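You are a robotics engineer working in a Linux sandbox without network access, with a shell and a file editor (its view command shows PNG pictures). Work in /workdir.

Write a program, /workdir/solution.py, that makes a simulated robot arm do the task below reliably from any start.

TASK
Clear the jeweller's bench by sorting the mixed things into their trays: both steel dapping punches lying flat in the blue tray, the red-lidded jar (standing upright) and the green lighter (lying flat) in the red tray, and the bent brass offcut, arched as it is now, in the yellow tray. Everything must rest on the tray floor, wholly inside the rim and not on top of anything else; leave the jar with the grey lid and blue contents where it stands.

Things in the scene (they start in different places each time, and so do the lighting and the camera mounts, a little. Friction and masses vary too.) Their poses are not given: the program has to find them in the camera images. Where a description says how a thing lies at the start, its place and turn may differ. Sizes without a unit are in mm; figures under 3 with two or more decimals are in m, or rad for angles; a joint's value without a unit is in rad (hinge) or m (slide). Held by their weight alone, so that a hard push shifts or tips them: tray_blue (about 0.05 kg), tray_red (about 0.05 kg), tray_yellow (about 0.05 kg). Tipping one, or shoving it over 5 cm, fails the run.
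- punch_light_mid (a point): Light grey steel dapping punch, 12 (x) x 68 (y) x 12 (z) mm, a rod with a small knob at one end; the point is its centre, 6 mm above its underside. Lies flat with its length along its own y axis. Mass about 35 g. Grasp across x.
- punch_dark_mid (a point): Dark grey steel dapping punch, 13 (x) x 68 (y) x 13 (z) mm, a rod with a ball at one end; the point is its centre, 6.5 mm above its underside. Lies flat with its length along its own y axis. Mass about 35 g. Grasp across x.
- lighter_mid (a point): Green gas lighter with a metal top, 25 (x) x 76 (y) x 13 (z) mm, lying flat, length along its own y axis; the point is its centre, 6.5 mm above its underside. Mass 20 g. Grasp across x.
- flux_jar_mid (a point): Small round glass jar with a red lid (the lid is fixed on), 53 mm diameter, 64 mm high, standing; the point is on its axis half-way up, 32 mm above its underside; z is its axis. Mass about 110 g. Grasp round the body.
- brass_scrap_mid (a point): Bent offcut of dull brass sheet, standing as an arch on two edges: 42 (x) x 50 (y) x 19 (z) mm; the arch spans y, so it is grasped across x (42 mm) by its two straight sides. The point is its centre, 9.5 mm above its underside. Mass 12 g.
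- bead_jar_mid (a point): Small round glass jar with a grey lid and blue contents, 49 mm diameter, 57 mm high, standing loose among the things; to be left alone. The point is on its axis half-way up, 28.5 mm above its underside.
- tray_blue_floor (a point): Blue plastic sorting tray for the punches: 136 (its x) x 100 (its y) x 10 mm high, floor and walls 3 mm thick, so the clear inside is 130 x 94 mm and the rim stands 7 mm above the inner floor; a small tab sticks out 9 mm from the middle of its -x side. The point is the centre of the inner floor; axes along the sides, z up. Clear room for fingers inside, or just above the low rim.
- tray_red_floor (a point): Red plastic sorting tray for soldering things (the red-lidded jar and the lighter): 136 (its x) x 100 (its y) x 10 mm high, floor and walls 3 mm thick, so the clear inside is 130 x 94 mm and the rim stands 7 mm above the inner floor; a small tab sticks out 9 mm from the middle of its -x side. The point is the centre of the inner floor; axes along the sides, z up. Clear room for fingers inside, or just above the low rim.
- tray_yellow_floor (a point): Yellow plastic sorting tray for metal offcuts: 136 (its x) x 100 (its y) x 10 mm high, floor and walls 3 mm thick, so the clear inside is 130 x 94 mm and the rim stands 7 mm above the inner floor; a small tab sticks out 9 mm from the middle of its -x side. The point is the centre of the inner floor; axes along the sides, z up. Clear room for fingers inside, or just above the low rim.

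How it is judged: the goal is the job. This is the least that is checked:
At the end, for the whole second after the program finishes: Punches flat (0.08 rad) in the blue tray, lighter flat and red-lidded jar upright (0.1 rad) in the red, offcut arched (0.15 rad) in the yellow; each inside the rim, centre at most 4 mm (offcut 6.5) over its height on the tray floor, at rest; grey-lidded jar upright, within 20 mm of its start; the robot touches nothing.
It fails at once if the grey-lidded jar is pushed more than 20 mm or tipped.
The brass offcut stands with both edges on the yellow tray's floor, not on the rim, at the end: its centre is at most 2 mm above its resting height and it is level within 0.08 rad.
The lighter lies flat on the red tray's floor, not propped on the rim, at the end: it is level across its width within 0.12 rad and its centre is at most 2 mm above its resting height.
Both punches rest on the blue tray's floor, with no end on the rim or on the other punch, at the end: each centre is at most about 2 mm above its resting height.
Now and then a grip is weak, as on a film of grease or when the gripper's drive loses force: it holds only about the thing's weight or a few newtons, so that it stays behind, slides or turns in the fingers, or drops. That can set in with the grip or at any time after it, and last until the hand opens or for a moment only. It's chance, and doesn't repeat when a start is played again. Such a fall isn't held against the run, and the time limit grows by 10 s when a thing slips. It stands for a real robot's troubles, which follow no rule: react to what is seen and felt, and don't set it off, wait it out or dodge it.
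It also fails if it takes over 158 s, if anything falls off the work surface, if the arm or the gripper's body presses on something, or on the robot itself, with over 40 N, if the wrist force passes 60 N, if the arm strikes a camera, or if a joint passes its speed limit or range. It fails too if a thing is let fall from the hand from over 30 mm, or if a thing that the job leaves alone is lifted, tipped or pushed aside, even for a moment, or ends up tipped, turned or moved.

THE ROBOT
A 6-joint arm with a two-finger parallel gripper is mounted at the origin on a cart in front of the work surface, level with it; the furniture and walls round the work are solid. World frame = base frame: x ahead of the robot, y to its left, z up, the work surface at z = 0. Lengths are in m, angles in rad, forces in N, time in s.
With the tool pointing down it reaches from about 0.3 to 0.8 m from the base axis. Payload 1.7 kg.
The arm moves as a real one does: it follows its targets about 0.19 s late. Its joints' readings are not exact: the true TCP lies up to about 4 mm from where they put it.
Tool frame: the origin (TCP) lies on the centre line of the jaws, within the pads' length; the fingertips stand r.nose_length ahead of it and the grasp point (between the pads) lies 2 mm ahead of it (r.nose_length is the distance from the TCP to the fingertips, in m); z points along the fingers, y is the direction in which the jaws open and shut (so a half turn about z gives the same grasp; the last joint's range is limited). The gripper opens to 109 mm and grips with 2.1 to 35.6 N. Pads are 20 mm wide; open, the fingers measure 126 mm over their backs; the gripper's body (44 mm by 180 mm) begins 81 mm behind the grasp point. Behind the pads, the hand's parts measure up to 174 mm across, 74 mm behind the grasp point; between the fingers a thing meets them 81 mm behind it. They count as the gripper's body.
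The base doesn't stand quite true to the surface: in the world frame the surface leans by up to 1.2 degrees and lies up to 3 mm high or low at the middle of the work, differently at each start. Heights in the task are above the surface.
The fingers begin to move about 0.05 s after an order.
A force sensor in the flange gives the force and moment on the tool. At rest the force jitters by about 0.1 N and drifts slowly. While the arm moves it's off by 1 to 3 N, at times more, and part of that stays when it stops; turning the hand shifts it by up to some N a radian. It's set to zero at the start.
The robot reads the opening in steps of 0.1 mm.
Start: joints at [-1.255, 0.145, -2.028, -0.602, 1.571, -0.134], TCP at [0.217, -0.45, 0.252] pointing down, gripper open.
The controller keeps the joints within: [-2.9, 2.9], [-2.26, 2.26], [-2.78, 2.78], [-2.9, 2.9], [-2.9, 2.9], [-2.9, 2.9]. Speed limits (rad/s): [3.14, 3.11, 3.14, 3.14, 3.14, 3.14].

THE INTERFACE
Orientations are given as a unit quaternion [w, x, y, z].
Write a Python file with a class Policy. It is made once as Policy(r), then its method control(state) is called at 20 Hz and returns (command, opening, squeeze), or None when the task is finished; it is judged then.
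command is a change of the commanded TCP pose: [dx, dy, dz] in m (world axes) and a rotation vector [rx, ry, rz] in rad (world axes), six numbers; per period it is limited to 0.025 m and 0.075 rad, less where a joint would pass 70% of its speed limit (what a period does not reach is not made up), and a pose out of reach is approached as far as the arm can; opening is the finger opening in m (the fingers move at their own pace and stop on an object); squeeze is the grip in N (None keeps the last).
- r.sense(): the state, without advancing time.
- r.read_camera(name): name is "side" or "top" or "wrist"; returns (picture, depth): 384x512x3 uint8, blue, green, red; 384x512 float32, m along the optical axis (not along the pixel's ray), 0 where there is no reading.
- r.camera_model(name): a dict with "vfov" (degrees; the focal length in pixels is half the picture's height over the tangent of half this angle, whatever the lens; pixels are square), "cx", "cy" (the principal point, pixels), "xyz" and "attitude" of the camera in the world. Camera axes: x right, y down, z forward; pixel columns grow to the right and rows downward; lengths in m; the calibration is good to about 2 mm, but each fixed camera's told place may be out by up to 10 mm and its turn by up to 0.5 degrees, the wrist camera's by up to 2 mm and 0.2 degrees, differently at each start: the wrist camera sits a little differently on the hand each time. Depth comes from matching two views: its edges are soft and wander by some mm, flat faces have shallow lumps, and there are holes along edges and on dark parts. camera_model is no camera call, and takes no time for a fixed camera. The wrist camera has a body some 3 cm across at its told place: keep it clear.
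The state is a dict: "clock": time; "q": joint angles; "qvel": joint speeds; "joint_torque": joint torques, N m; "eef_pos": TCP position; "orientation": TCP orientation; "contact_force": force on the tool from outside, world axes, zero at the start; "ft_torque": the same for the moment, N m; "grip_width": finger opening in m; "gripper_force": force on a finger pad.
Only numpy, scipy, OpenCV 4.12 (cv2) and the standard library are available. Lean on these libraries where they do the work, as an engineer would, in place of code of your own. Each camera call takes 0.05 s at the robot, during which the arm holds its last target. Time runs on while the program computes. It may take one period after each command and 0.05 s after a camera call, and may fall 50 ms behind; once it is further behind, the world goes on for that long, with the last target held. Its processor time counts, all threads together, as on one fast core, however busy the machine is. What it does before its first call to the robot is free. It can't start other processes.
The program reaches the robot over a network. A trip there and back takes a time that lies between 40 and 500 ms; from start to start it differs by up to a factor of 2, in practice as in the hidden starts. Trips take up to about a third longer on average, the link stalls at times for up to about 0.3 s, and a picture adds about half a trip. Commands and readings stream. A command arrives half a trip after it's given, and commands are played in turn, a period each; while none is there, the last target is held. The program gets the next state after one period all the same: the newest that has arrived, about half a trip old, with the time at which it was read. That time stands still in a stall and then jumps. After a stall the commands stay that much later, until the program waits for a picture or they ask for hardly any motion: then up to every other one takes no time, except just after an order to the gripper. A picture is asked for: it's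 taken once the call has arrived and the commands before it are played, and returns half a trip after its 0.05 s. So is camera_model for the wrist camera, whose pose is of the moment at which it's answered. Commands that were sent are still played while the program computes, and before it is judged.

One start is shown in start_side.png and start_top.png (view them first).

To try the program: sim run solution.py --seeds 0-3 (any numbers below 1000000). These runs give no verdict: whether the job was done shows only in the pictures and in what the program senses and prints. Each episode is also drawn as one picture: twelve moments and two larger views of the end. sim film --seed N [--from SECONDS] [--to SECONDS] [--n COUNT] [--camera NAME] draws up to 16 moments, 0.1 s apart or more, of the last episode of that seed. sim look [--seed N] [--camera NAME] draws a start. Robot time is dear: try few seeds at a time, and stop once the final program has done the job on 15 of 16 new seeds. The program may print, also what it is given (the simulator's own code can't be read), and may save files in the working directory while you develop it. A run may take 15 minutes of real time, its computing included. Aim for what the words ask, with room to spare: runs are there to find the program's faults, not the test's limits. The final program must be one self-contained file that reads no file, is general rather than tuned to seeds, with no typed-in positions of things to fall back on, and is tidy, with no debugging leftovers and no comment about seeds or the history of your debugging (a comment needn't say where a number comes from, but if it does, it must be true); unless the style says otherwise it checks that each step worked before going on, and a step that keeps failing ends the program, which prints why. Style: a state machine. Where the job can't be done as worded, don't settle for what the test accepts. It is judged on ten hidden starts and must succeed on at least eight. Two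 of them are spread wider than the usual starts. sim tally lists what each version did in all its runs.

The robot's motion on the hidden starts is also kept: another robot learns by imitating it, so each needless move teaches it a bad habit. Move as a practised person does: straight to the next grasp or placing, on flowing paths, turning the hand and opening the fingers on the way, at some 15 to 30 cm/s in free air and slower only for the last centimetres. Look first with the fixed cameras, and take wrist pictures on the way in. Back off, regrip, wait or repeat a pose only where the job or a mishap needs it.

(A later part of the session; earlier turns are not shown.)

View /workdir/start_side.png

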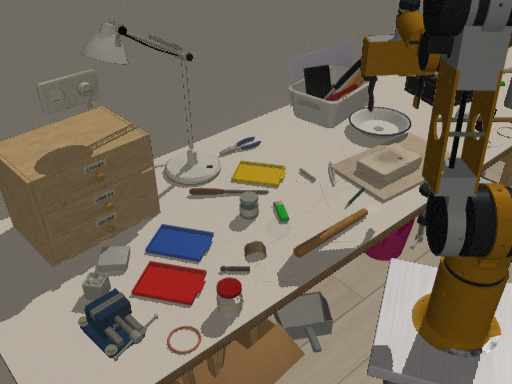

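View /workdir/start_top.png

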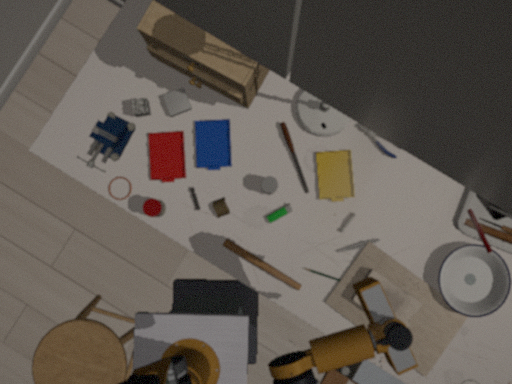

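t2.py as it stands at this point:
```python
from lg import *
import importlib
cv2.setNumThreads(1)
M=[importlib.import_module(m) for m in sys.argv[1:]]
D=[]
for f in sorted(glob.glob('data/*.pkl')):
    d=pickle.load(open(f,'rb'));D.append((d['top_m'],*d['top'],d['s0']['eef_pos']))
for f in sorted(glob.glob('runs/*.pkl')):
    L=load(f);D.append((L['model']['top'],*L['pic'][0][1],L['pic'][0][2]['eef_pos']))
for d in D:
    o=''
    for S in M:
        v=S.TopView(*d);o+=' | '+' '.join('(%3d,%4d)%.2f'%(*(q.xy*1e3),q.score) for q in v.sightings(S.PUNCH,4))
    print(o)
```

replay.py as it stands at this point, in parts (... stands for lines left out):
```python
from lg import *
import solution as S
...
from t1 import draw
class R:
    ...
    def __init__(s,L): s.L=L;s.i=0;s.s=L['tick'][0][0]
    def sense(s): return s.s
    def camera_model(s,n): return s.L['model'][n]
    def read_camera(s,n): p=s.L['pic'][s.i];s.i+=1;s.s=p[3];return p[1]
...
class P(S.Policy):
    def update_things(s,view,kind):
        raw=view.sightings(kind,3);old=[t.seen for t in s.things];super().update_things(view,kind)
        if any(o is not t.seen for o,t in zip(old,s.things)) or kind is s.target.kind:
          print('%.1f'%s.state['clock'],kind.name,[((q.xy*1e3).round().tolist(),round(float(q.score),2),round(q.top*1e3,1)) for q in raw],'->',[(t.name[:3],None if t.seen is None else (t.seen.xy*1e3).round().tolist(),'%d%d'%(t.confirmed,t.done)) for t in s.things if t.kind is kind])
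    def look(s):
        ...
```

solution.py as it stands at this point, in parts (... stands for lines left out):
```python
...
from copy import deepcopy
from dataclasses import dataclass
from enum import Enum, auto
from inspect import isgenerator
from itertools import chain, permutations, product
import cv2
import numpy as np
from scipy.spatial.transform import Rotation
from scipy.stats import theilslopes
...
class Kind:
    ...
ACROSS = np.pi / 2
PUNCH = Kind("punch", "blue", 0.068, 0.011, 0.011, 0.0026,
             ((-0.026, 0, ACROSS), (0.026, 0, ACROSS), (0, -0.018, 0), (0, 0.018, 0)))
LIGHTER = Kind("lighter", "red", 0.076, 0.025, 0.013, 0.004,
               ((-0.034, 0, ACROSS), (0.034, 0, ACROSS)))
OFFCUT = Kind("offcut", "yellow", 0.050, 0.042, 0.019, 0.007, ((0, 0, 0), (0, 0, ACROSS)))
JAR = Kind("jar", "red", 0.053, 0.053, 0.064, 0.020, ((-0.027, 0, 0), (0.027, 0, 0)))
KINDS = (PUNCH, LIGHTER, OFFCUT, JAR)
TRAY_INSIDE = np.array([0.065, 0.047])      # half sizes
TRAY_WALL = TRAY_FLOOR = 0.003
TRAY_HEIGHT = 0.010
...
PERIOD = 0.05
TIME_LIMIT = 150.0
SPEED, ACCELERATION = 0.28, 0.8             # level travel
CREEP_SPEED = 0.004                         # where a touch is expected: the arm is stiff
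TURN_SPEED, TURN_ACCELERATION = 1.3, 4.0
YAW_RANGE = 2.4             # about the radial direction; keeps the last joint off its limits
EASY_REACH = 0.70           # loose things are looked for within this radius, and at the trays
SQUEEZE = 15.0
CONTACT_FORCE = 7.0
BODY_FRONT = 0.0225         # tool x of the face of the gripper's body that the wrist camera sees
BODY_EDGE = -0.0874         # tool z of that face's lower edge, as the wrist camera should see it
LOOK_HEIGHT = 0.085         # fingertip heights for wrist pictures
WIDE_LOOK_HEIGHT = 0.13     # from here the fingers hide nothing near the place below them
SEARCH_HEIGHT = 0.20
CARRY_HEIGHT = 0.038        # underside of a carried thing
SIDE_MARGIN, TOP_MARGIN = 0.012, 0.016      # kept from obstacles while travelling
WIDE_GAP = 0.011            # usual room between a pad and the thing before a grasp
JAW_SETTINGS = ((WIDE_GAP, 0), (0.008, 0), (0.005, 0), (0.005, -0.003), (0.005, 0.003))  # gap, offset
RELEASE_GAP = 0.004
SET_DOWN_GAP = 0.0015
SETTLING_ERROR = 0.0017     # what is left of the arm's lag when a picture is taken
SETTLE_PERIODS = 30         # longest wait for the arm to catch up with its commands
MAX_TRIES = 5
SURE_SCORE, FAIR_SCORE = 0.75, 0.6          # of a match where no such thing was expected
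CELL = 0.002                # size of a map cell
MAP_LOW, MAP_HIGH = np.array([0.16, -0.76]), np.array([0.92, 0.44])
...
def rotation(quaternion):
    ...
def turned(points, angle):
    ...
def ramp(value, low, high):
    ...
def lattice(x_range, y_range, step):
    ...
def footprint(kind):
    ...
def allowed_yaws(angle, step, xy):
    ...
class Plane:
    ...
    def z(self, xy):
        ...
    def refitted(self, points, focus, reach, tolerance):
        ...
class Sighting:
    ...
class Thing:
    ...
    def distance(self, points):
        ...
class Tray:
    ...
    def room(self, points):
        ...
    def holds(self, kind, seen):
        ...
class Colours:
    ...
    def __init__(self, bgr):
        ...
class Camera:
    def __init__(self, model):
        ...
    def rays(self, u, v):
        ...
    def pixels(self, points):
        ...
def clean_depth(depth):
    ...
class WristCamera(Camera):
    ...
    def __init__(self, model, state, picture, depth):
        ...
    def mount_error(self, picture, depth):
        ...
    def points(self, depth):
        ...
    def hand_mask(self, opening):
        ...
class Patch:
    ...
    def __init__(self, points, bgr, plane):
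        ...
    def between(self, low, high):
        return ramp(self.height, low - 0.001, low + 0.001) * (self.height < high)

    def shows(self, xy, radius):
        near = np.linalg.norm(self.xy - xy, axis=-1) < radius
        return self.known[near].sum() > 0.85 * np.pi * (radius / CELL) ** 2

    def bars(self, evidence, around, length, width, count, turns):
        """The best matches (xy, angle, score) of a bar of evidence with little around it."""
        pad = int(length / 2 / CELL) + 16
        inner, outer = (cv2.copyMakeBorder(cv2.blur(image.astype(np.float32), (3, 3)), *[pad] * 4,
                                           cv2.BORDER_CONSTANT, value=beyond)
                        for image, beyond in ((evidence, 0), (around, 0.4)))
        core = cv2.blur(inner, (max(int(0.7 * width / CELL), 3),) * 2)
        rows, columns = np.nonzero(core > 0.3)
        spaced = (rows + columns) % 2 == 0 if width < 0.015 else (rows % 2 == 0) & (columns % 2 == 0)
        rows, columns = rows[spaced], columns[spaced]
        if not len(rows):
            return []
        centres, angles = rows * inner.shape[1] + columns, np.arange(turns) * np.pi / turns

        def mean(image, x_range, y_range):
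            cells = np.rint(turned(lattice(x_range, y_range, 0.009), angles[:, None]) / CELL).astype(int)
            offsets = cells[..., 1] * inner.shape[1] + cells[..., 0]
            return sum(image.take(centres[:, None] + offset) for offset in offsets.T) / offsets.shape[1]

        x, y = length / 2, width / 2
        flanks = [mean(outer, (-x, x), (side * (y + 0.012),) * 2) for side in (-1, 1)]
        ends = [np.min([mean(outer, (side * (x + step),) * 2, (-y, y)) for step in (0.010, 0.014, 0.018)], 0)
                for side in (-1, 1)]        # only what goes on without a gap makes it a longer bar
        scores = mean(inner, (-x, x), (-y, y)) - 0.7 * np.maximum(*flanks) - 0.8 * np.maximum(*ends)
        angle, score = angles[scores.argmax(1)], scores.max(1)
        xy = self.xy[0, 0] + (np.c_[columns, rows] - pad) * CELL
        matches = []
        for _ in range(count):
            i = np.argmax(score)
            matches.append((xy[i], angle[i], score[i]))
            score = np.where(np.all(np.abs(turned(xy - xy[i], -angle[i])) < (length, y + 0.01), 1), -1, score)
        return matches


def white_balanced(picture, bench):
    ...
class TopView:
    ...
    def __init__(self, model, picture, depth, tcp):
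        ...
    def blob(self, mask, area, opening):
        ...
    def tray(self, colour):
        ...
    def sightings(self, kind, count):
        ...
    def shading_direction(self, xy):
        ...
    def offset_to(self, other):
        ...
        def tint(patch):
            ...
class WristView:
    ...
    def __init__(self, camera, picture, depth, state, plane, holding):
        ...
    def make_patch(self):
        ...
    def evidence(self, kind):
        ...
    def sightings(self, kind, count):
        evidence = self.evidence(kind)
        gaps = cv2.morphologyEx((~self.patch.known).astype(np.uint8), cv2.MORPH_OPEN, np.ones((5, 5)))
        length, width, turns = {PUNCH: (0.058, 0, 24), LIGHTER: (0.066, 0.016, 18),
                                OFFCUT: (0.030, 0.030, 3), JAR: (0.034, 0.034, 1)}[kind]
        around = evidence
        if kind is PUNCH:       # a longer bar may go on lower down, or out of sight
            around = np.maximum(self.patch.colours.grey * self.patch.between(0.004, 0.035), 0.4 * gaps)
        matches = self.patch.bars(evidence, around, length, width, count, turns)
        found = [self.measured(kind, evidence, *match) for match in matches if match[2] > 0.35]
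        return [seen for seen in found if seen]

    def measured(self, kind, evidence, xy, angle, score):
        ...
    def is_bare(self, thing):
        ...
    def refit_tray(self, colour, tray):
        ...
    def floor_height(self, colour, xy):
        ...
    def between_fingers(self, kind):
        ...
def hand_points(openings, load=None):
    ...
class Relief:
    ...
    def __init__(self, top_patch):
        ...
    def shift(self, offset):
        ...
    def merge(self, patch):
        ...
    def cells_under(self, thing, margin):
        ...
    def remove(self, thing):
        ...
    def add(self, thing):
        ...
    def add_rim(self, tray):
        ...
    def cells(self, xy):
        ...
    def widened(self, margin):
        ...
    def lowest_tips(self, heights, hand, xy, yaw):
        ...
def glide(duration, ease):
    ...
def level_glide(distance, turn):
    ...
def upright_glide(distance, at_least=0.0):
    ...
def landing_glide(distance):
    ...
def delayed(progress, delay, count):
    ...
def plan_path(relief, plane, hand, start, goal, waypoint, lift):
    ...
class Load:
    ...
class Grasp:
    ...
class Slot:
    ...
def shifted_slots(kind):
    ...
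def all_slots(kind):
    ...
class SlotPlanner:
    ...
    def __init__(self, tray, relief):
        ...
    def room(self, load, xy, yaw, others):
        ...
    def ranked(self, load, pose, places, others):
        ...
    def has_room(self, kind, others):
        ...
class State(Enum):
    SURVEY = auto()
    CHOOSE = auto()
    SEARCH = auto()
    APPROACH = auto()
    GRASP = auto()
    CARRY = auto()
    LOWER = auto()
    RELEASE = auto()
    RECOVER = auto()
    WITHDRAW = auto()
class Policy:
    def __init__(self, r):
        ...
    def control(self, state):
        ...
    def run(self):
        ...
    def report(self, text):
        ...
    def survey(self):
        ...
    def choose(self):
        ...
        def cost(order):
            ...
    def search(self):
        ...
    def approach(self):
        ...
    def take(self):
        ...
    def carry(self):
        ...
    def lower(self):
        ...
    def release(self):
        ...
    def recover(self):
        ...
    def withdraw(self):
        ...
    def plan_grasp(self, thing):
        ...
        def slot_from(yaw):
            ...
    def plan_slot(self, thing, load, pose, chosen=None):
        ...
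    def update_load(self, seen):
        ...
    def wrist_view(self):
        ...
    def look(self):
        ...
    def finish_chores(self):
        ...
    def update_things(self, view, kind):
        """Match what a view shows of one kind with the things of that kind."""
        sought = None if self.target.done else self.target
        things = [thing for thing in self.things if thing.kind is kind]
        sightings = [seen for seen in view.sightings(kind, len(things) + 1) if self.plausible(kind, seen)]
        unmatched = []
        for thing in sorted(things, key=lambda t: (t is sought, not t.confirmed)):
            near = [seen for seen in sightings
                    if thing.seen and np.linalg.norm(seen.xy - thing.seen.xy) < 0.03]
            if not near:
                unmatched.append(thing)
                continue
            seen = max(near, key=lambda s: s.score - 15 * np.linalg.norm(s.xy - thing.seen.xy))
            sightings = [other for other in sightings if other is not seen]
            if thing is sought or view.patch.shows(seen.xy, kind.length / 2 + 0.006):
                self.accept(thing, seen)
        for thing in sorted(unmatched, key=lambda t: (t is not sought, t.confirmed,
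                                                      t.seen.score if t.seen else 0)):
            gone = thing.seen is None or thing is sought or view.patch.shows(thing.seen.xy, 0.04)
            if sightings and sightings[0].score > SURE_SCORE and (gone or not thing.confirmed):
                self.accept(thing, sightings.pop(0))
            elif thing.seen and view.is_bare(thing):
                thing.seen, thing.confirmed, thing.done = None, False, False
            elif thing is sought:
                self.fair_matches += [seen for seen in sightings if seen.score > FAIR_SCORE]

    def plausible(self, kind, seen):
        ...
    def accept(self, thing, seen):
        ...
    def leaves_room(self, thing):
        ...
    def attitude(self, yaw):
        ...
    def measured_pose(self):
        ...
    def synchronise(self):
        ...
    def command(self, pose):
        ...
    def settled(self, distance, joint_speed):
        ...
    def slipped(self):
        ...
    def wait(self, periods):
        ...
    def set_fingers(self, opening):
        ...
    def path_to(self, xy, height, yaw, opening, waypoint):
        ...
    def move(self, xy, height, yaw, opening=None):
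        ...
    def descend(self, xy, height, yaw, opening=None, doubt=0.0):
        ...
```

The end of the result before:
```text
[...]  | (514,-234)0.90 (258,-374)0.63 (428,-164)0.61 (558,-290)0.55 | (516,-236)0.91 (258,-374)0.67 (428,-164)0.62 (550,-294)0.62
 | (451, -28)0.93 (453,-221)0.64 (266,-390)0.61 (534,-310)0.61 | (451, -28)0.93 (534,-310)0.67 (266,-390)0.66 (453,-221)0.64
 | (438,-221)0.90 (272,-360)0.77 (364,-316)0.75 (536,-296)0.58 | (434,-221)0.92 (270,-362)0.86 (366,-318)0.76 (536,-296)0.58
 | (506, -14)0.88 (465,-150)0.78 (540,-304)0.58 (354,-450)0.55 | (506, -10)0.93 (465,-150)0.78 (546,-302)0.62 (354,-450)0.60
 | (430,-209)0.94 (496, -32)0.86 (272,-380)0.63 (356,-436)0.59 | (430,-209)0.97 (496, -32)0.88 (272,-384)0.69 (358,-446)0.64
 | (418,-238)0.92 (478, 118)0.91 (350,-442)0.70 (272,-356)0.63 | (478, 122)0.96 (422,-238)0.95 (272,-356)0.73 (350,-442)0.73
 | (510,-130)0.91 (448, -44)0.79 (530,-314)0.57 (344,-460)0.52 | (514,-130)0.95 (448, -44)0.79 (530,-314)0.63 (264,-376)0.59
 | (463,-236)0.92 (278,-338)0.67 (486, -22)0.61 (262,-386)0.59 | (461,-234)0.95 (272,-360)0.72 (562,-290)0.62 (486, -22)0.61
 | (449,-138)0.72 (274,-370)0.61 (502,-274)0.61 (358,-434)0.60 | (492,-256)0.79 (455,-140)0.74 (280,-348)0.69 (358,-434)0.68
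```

```bash
cd /workdir; export OMP_NUM_THREADS=1 OPENBLAS_NUM_THREADS=1
python - <<'E'
s=open('solution.py').read()
def rep(a,b):
    global s
    assert s.count(a)==1,a
    s=s.replace(a,b)
rep("""        ends = [np.min([mean(outer, (side * (x + step),) * 2, (-y, y)) for step in (0.010, 0.014, 0.018)], 0)
                for side in (-1, 1)]        # only what goes on without a gap makes it a longer bar
""","""        steps, join = ((0.010, 0.014, 0.018), np.min) if sharp else ((0.012, 0.018, 0.024), np.mean)
        ends = [join([mean(outer, (side * (x + step),) * 2, (-y, y)) for step in steps], 0)
                for side in (-1, 1)]
""")
rep('''width, count, turns):
        """The best matches (xy, angle, score) of a bar of evidence with little around it."""
''','''width, count, turns, sharp=False):
        """The best matches (xy, angle, score) of a bar of evidence with little around it.

        In a sharp picture, a narrow gap is enough to part a bar from what lies beyond its end.
        """
''')
rep("self.patch.bars(evidence, around, length, width, count, turns)","self.patch.bars(evidence, around, length, width, count, turns, sharp=True)")
open('solution.py','w').write(s)
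E
python t2.py sol_a solution | head -4; python replay.py runs/r19836313.pkl 4 m.png | cut -c1-220; sim run solution.py --seeds 105
```

```text
 | (534,-166)0.94 (440,-276)0.87 (339,-424)0.64 (600,-264)0.55 | (534,-166)0.94 (440,-276)0.87 (339,-424)0.64 (600,-264)0.55
 | (474,-109)0.92 (453,  70)0.80 (352,-440)0.64 (270,-382)0.60 | (474,-109)0.92 (453,  70)0.80 (352,-440)0.64 (270,-382)0.60
 | (478,  26)0.86 (532,   8)0.82 (360,-444)0.60 (588,-284)0.54 | (478,  26)0.86 (532,   8)0.82 (360,-444)0.60 (588,-284)0.54
 | (426,-258)0.91 (461,  10)0.89 (270,-358)0.74 (346,-438)0.66 | (426,-258)0.91 (461,  10)0.89 (270,-358)0.74 (346,-438)0.66
[('first punch', (array([ 450., -138.]), 0.72)), ('second punch', (array([ 274., -370.]), 0.61)), ('lighter', (array([444.,  96.]), 0.89)), ('offcut', (array([ 396., -232.]), 0.84)), ('jar', (array([451., -30.]), 1.0))]
2.4 offcut [([390.0, -244.0], 0.93, np.float64(18.9)), ([308.0, -180.0], 0.42, np.float64(24.5)), ([270.0, -248.0], 0.38, np.float64(22.2))] -> [('off', [390.0, -244.0], '10')]
2.4 punch [([486.0, -269.0], 1.0, np.float64(11.4)), ([444.0, -152.0], 0.98, np.float64(10.1))] -> [('fir', [444.0, -152.0], '10'), ('sec', [486.0, -269.0], '10')]
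seed 105: ran (36.46 s)
  peaks (forces smoothed over 0.04 s; joint_speed as a share of its limit): {'wrist_N': 6.77, 'joint_speed': 0.49}
  printed:
      6.8 s  offcut: placed
     13.8 s  second punch: placed
     20.3 s  first punch: placed
     27.7 s  lighter: placed
     34.0 s  jar: placed
    Done: all five things are in their trays.
seed 105 drawn, picture: /workdir/pics/film_63_105.png
1 run
```

```bash
cd /workdir; md5sum solution.py; sim run solution.py --seeds 200-207; cat ends.py
```

```text
f5994394780fa0dbfa749e934c1cc013  solution.py
seed 200: ran (35.33 s, 0.22 s of it while the program computed)
  peaks (forces smoothed over 0.04 s; joint_speed as a share of its limit): {'wrist_N': 12.45, 'joint_speed': 0.35}
  printed:
      7.0 s  lighter: placed
     13.3 s  jar: placed
     19.8 s  offcut: placed
     26.3 s  first punch: placed
     32.9 s  second punch: placed
    Done: all five things are in their trays.
seed 201: ran (40.18 s, 0.29 s of it while the program computed)
  peaks (forces smoothed over 0.04 s; joint_speed as a share of its limit): {'wrist_N': 7.03, 'joint_speed': 0.4}
  printed:
      7.3 s  first punch: placed
     14.3 s  lighter: placed
     21.9 s  second punch: placed
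     28.5 s  offcut: placed
     36.2 s  jar: placed
     38.4 s  lighter: already rests in its tray
    Done: all five things are in their trays.
seed 202: ran (38.38 s, 0.23 s of it while the program computed)
  peaks (forces smoothed over 0.04 s; joint_speed as a share of its limit): {'wrist_N': 6.71, 'joint_speed': 0.52}
  printed:
      7.0 s  first punch: placed
     12.9 s  offcut: placed
     23.1 s  lighter: placed
     29.3 s  second punch: placed
     36.0 s  jar: placed
    Done: all five things are in their trays.
seed 203: ran (37.57 s, 0.23 s of it while the program computed)
  peaks (forces smoothed over 0.04 s; joint_speed as a share of its limit): {'wrist_N': 6.54, 'joint_speed': 0.44}
  printed:
      7.9 s  lighter: placed
     15.1 s  offcut: placed
     22.3 s  jar: placed
     29.1 s  second punch: placed
     35.1 s  first punch: placed
    Done: all five things are in their trays.
seed 204: ran (38.06 s, 0.17 s of it while the program computed)
  peaks (forces smoothed over 0.04 s; joint_speed as a share of its limit): {'wrist_N': 7.14, 'joint_speed': 0.49}
  printed:
      7.7 s  offcut: placed
     14.2 s  first punch: placed
     21.3 s  second punch: placed
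     29.1 s  lighter: placed
     35.6 s  jar: placed
    Done: all five things are in their trays.
seed 205: ran (38.68 s, 0.17 s of it while the program computed)
  peaks (forces smoothed over 0.04 s; joint_speed as a share of its limit): {'wrist_N': 6.66, 'joint_speed': 0.45}
  printed:
      8.0 s  lighter: placed
     15.2 s  second punch: placed
     22.5 s  jar: placed
     29.6 s  first punch: placed
     36.1 s  offcut: placed
    Done: all five things are in their trays.
seed 206: ran (37.33 s, 0.16 s of it while the program computed)
  peaks (forces smoothed over 0.04 s; joint_speed as a share of its limit): {'wrist_N': 7.19, 'joint_speed': 0.44}
  printed:
      7.1 s  jar: placed
     13.9 s  lighter: placed
     21.3 s  first punch: placed
     27.1 s  second punch: placed
     33.6 s  offcut: placed
     35.7 s  lighter: already rests in its tray
    Done: all five things are in their trays.
seed 207: ran (37.43 s, 0.29 s of it while the program computed)
  peaks (forces smoothed over 0.04 s; joint_speed as a share of its limit): {'wrist_N': 6.65, 'joint_speed': 0.4}
  printed:
      7.8 s  offcut: placed
     13.7 s  lighter: placed
     20.3 s  first punch: placed
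     27.1 s  jar: placed
     28.6 s  lighter: already rests in its tray
     34.9 s  second punch: placed
    Done: all five things are in their trays.
seed 200 drawn, picture: /workdir/pics/film_71_200.png
seed 201 drawn, picture: /workdir/pics/film_71_201.png
seed 202 drawn, picture: /workdir/pics/film_71_202.png
seed 203 drawn, picture: /workdir/pics/film_71_203.png
seed 204 drawn, picture: /workdir/pics/film_71_204.png
seed 205 drawn, picture: /workdir/pics/film_71_205.png
seed 206 drawn, picture: /workdir/pics/film_71_206.png
seed 207 drawn, picture: /workdir/pics/film_71_207.png
8 run
import cv2,sys,numpy as np
t=[cv2.imread(f)[675:,600:][90:370,60:500] for f in sys.argv[1:]]
t=[cv2.resize(i,None,fx=1.1,fy=1.1) for i in t]
for i,f in zip(t,sys.argv[1:]): cv2.putText(i,f.split('_')[-1][:-4],(5,20),0,.7,(0,0,255),2)
t+=[t[0]*0]*(-len(t)%4)
cv2.imwrite('e.png',np.vstack([np.hstack(t[i:i+4]) for i in range(0,len(t),4)]))
```

```bash
cd /workdir; export OMP_NUM_THREADS=1 OPENBLAS_NUM_THREADS=1; cat solution.py tail.py > dev.py; sim run dev.py --seeds 207,206,202 | grep -v ' \. '
```

```text
seed 207: ran (37.5 s, 0.34 s of it while the program computed)
  peaks (forces smoothed over 0.04 s; joint_speed as a share of its limit): {'wrist_N': 6.69, 'joint_speed': 0.4}
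  printed:
    runs/r20686194.pkl
      7.8 s  offcut: placed top 0.3 pitch 0.000 room 20.5
     13.7 s  lighter: placed top 0.1 pitch -0.005 room 8.7
     20.2 s  first punch: placed top -0.4 pitch -0.015 room 11.0
     27.0 s  jar: placed top 0.1 pitch 0.000 room 11.5
     28.5 s  lighter: already rests in its tray
     35.0 s  second punch: placed top 0.6 pitch 0.016 room 10.8
    Done: all five things are in their trays.
seed 206: ran (40.6 s, 0.19 s of it while the program computed)
  peaks (forces smoothed over 0.04 s; joint_speed as a share of its limit): {'wrist_N': 7.19, 'joint_speed': 0.43}
  printed:
    runs/r20686192.pkl
      7.1 s  jar: placed top -0.3 pitch 0.001 room 12.5
     13.8 s  lighter: placed top 0.0 pitch -0.003 room 8.7
     21.2 s  first punch: placed top 0.6 pitch -0.015 room 23.2
     24.6 s  second punch: slipped out of the fingers
     30.2 s  second punch: placed top -0.5 pitch -0.015 room 23.5
     36.8 s  offcut: placed top 0.2 pitch 0.000 room 25.8
     38.9 s  lighter: already rests in its tray
    Done: all five things are in their trays.
seed 202: ran (36.28 s, 0.33 s of it while the program computed)
  peaks (forces smoothed over 0.04 s; joint_speed as a share of its limit): {'wrist_N': 5.87, 'joint_speed': 0.37}
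  printed:
    runs/r20686195.pkl
      7.0 s  first punch: placed top -0.8 pitch 0.014 room 12.9
     12.9 s  offcut: placed top 0.2 pitch 0.000 room 25.9
     20.9 s  lighter: placed top -0.1 pitch 0.006 room 7.2
     27.3 s  second punch: placed top 0.4 pitch -0.013 room 13.0
     33.9 s  jar: placed top -0.5 pitch -0.002 room 11.5
    Done: all five things are in their trays.
seed 202 drawn, picture: /workdir/pics/film_74_202.png
seed 206 drawn, picture: /workdir/pics/film_74_206.png
seed 207 drawn, picture: /workdir/pics/film_74_207.png
3 run
```

```bash
cd /workdir; export OMP_NUM_THREADS=1 OPENBLAS_NUM_THREADS=1; sed -i "s/round(q.top\*1e3,1))/round(float(q.top)*1e3,1),round(float(q.pitch),2),round(float(q.roll),2))/" replay.py; python replay.py runs/r20686194.pkl 45 a.png | grep -i lighter | cut -c1-220; echo; python replay.py runs/r20686192.pkl 45 b.png | grep -i lighter| cut -c1-220; python -c "
import cv2,numpy as np
cv2.imwrite('m.png',np.vstack([cv2.imread('a.png'),cv2.imread('b.png')]))"
```

View /workdir/m.png

```text
[('first punch', (array([ 460., -104.]), 0.85)), ('second punch', (array([ 412., -376.]), 0.77)), ('lighter', (array([436.,  36.]), 0.89)), ('offcut', (array([ 532., -204.]), 0.85)), ('jar', (array([ 369., -297.]), 1.0))
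9.4 lighter [([446.0, 34.0], 0.99, 13.3, 0.0, -0.01)] -> [('lig', [446.0, 34.0], '10')]
 13.7 s  lighter: placed
15.2 lighter [([584.0, -89.0], 0.81, 16.3, 0.01, -0.01)] -> [('lig', [584.0, -89.0], '10')]
28.5 lighter [([585.0, -79.0], 0.98, 16.3, 0.01, -0.0)] -> [('lig', [585.0, -79.0], '11')]
 28.5 s  lighter: already rests in its tray

[('first punch', (array([434., -34.]), 0.84)), ('second punch', (array([ 270., -366.]), 0.69)), ('lighter', (array([448.,  80.]), 0.84)), ('offcut', (array([ 460., -116.]), 0.64)), ('jar', (array([ 366., -233.]), 1.0))]
9.0 lighter [([454.0, 77.0], 0.93, 13.2, 0.0, 0.01)] -> [('lig', [454.0, 77.0], '10')]
 13.8 s  lighter: placed
35.9 lighter [([659.0, 5.0], 0.63, 16.4, -0.0, 0.02)] -> [('lig', [659.0, 5.0], '10')]
38.9 lighter [([660.0, -12.0], 0.94, 16.1, -0.0, 0.01)] -> [('lig', [660.0, -12.0], '11')]
 38.9 s  lighter: already rests in its tray
39.3 lighter [([660.0, -11.0], 0.93, 16.1, -0.0, 0.03)] -> [('lig', [660.0, -11.0], '11')]
```

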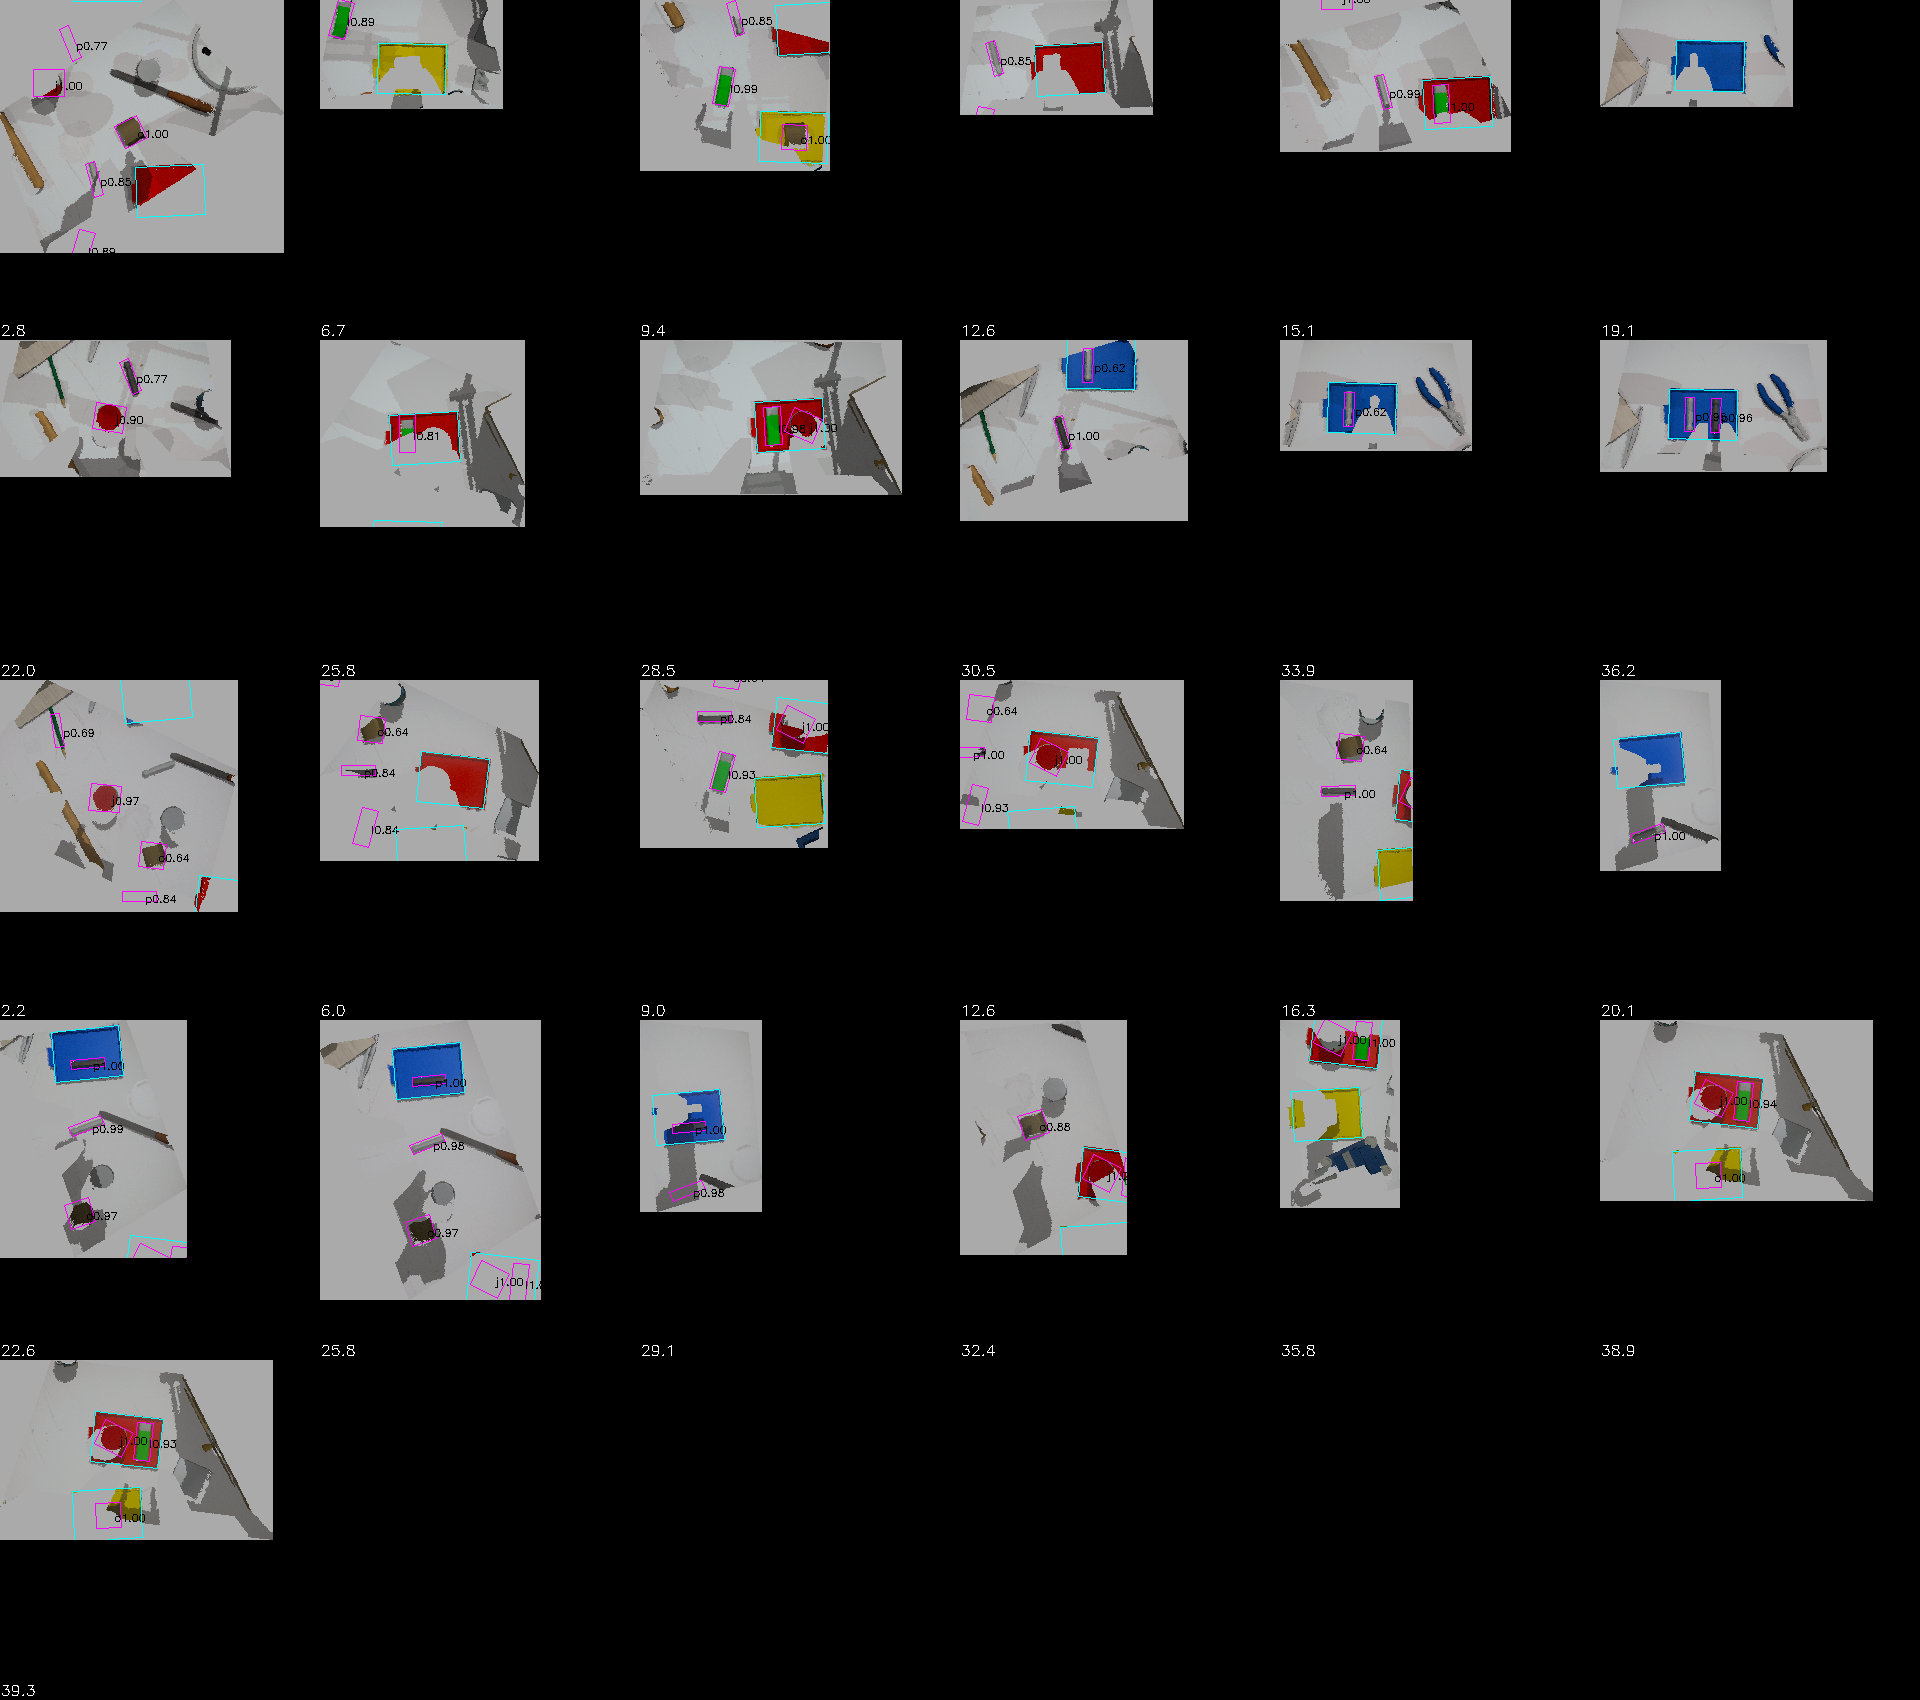

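```bash
cd /workdir; export OMP_NUM_THREADS=1 OPENBLAS_NUM_THREADS=1
python - <<'E'
s=open('solution.py').read()
def rep(a,b):
    global s
    assert s.count(a)==1,a
    s=s.replace(a,b)
rep("""            if thing is sought or view.patch.shows(seen.xy, kind.length / 2 + 0.006):
                self.accept(thing, seen)
""","""            places = (seen.xy, thing.seen.xy) if thing.done else (seen.xy,)
            if thing is sought or all(view.patch.shows(xy, kind.length / 2 + 0.006) for xy in places):
                self.accept(thing, seen)        # a thing that shows only in part would seem shifted
""")
open('solution.py','w').write(s)
E
python replay.py runs/r20686194.pkl 27.5 a.png | grep -i lighter | cut -c1-150; python replay.py runs/r20686192.pkl 37 b.png | grep -i lighter| cut -c1-150;python replay.py runs/r20686195.pkl 37 b.png | cut -c1-200; python lg.py runs/r20686195.pkl
```

View /workdir/m.png

```text
[('first punch', (array([ 460., -104.]), 0.85)), ('second punch', (array([ 412., -376.]), 0.77)), ('lighter', (array([436.,  36.]), 0.89)), ('offcut',
9.4 lighter [([446.0, 34.0], 0.99, 13.3, 0.0, -0.01)] -> [('lig', [446.0, 34.0], '10')]
 13.7 s  lighter: placed
[('first punch', (array([434., -34.]), 0.84)), ('second punch', (array([ 270., -366.]), 0.69)), ('lighter', (array([448.,  80.]), 0.84)), ('offcut', (
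9.0 lighter [([454.0, 77.0], 0.93, 13.2, 0.0, 0.01)] -> [('lig', [454.0, 77.0], '10')]
 13.8 s  lighter: placed
[('first punch', (array([ 462., -306.]), 0.93)), ('second punch', (array([ 516., -352.]), 0.82)), ('lighter', (array([432., -44.]), 0.87)), ('offcut', (array([508.,  20.]), 0.81)), ('jar', (array([ 39
2.6 punch [([458.0, -302.0], 0.99, 10.2, -0.01, 0.0), ([512.0, -348.0], 0.96, 11.3, -0.02, 0.0), ([674.0, -365.0], 0.43, 19.9, 0.01, 0.0)] -> [('fir', [458.0, -302.0], '10'), ('sec', [512.0, -348.0], 
  7.0 s  first punch: placed
8.8 offcut [([501.0, 23.0], 1.0, 18.8, 0.08, 0.0), ([354.0, -97.0], 0.4, 26.4, 0.16, 0.08)] -> [('off', [501.0, 23.0], '10')]
8.8 punch [([510.0, -135.0], 1.0, 13.3, 0.0, 0.0)] -> [('fir', [510.0, -135.0], '11'), ('sec', [512.0, -348.0], '10')]
 12.9 s  offcut: placed
15.5 lighter [([429.0, -32.0], 0.98, 13.2, -0.01, 0.01)] -> [('lig', [429.0, -32.0], '10')]
15.6 punch [([509.0, -136.0], 1.0, 13.3, 0.0, 0.0)] -> [('fir', [509.0, -136.0], '11'), ('sec', [512.0, -348.0], '10')]
 20.9 s  lighter: placed
22.5 punch [([512.0, -348.0], 0.95, 11.2, -0.0, 0.0), ([614.0, -275.0], 0.41, 10.2, -0.11, 0.0), ([691.0, -406.0], 0.4, 19.6, 0.03, 0.0)] -> [('fir', [509.0, -136.0], '11'), ('sec', [512.0, -348.0], '
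 27.3 s  second punch: placed
29.0 jar [([388.0, -238.0], 0.92, 63.7, -0.0, -0.0)] -> [('jar', [388.0, -238.0], '10')]
29.1 punch [([559.0, -135.0], 0.97, 14.0, -0.01, 0.0), ([509.0, -136.0], 0.89, 12.6, -0.0, 0.0), ([588.0, -284.0], 0.48, 8.4, -0.04, 0.0)] -> [('fir', [509.0, -136.0], '11'), ('sec', [559.0, -135.0], 
 33.9 s  jar: placed
34.9 jar [([534.0, -509.0], 0.94, 66.8, -0.0, 0.0)] -> [('jar', [534.0, -507.0], '11')]
Done: all five things are in their trays.
cpu [(0.0, 0.78), (2.4, 0.26), (5.8, 0.12), (6.8, 0.11), (8.6, 0.16), (11.6, 0.15), (12.7, 0.18), (15.3, 0.2), (19.6, 0.11), (20.7, 0.15), (22.3, 0.2), (26.0, 0.16), (27.1, 0.11), (28.8, 0.14), (32.6, 0.14), (33.7, 0.05), (34.8, 0.15)]
```

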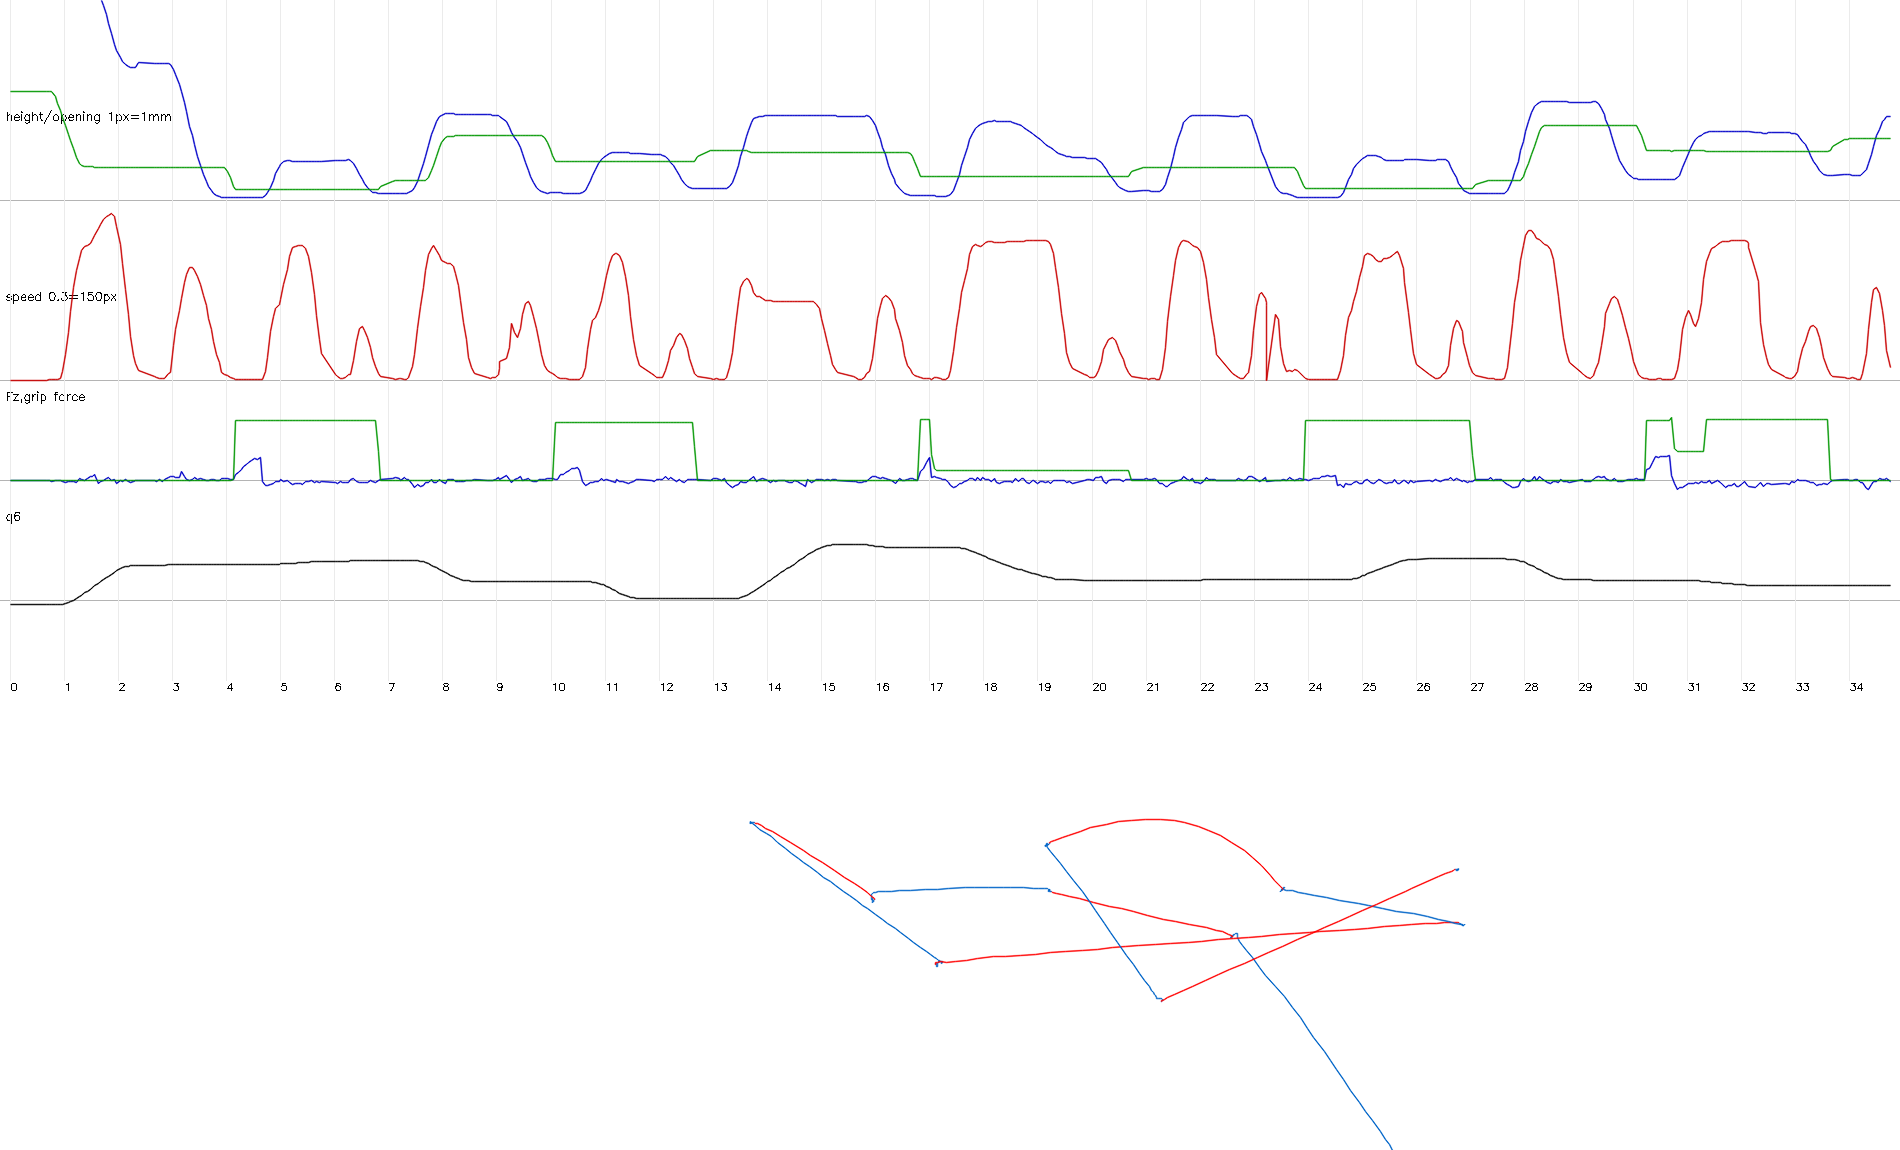

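```bash
cd /workdir; md5sum solution.py; sim run solution.py --seeds 300-307 | grep -v drawn; cat > ends2.py <<'E'
import cv2,sys,numpy as np
t=[]
for f in sys.argv[1:]:
    im=cv2.imread(f)[675:];i=np.hstack([cv2.resize(im[:400,:600],(450,300)),cv2.resize(im[:,600:][90:370,80:520],(471,300))])
    cv2.putText(i,f.split('_')[-1][:-4],(5,20),0,.7,(0,0,255),2);t.append(i)
t+=[t[0]*0]*(-len(t)%2)
cv2.imwrite('e.png',np.vstack([np.hstack(t[i:i+2]) for i in range(0,len(t),2)]))
E
python ends2.py pics/film_*_30[0-7].png
```

View /workdir/e.png

```text
acacf18a00997a38669d5e9f71bd9008  solution.py
seed 300: ran (35.71 s, 0.15 s of it while the program computed)
  peaks (forces smoothed over 0.04 s; joint_speed as a share of its limit): {'wrist_N': 6.4, 'joint_speed': 0.46}
  printed:
      7.1 s  first punch: placed
     13.7 s  offcut: placed
     20.5 s  lighter: placed
     27.3 s  second punch: placed
     33.3 s  jar: placed
    Done: all five things are in their trays.
seed 301: ran (39.52 s, 0.19 s of it while the program computed)
  peaks (forces smoothed over 0.04 s; joint_speed as a share of its limit): {'wrist_N': 6.72, 'joint_speed': 0.55}
  printed:
      2.2 s  offcut: not where it was expected
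      8.8 s  lighter: placed
     16.7 s  second punch: placed
     23.9 s  jar: placed
     30.9 s  first punch: placed
     32.7 s  offcut: not where it was expected
     32.7 s  offcut: searching
     38.1 s  offcut: not found
    Stopped: gave up on the offcut (not found).
seed 302: ran (38.09 s, 0.11 s of it while the program computed)
  peaks (forces smoothed over 0.04 s; joint_speed as a share of its limit): {'wrist_N': 7.19, 'joint_speed': 0.4}
  printed:
      7.7 s  offcut: placed
     15.6 s  lighter: placed
     22.7 s  first punch: placed
     28.6 s  second punch: placed
     35.7 s  jar: placed
    Done: all five things are in their trays.
seed 303: ran (35.93 s, 0.12 s of it while the program computed)
  peaks (forces smoothed over 0.04 s; joint_speed as a share of its limit): {'wrist_N': 7.0, 'joint_speed': 0.34}
  printed:
      6.5 s  first punch: placed
     13.9 s  offcut: placed
     20.1 s  lighter: placed
     26.2 s  jar: placed
     33.4 s  second punch: placed
    Done: all five things are in their trays.
seed 304: ran (40.04 s, 0.35 s of it while the program computed)
  peaks (forces smoothed over 0.04 s; joint_speed as a share of its limit): {'wrist_N': 6.79, 'joint_speed': 0.45}
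  printed:
      7.6 s  lighter: placed
     12.5 s  second punch: slipped out of the fingers
     18.6 s  second punch: placed
     24.3 s  first punch: placed
     30.8 s  jar: placed
     37.6 s  offcut: placed
    Done: all five things are in their trays.
seed 305: ran (37.08 s, 0.3 s of it while the program computed)
  peaks (forces smoothed over 0.04 s; joint_speed as a share of its limit): {'wrist_N': 7.22, 'joint_speed': 0.46}
  printed:
      8.0 s  first punch: placed
     14.6 s  lighter: placed
     21.4 s  second punch: placed
     28.1 s  jar: placed
     34.6 s  offcut: placed
    Done: all five things are in their trays.
seed 306: ran (37.63 s, 0.17 s of it while the program computed)
  peaks (forces smoothed over 0.04 s; joint_speed as a share of its limit): {'wrist_N': 6.81, 'joint_speed': 0.5}
  printed:
      7.8 s  lighter: placed
     14.6 s  jar: placed
     22.5 s  offcut: placed
     29.3 s  second punch: placed
     35.1 s  first punch: placed
    Done: all five things are in their trays.
seed 307: ran (39.1 s, 0.28 s of it while the program computed)
  peaks (forces smoothed over 0.04 s; joint_speed as a share of its limit): {'wrist_N': 6.82, 'joint_speed': 0.42}
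  printed:
      7.7 s  lighter: placed
     15.0 s  jar: placed
     22.4 s  first punch: placed
     29.2 s  offcut: placed
     36.6 s  second punch: placed
    Done: all five things are in their trays.
8 run
```

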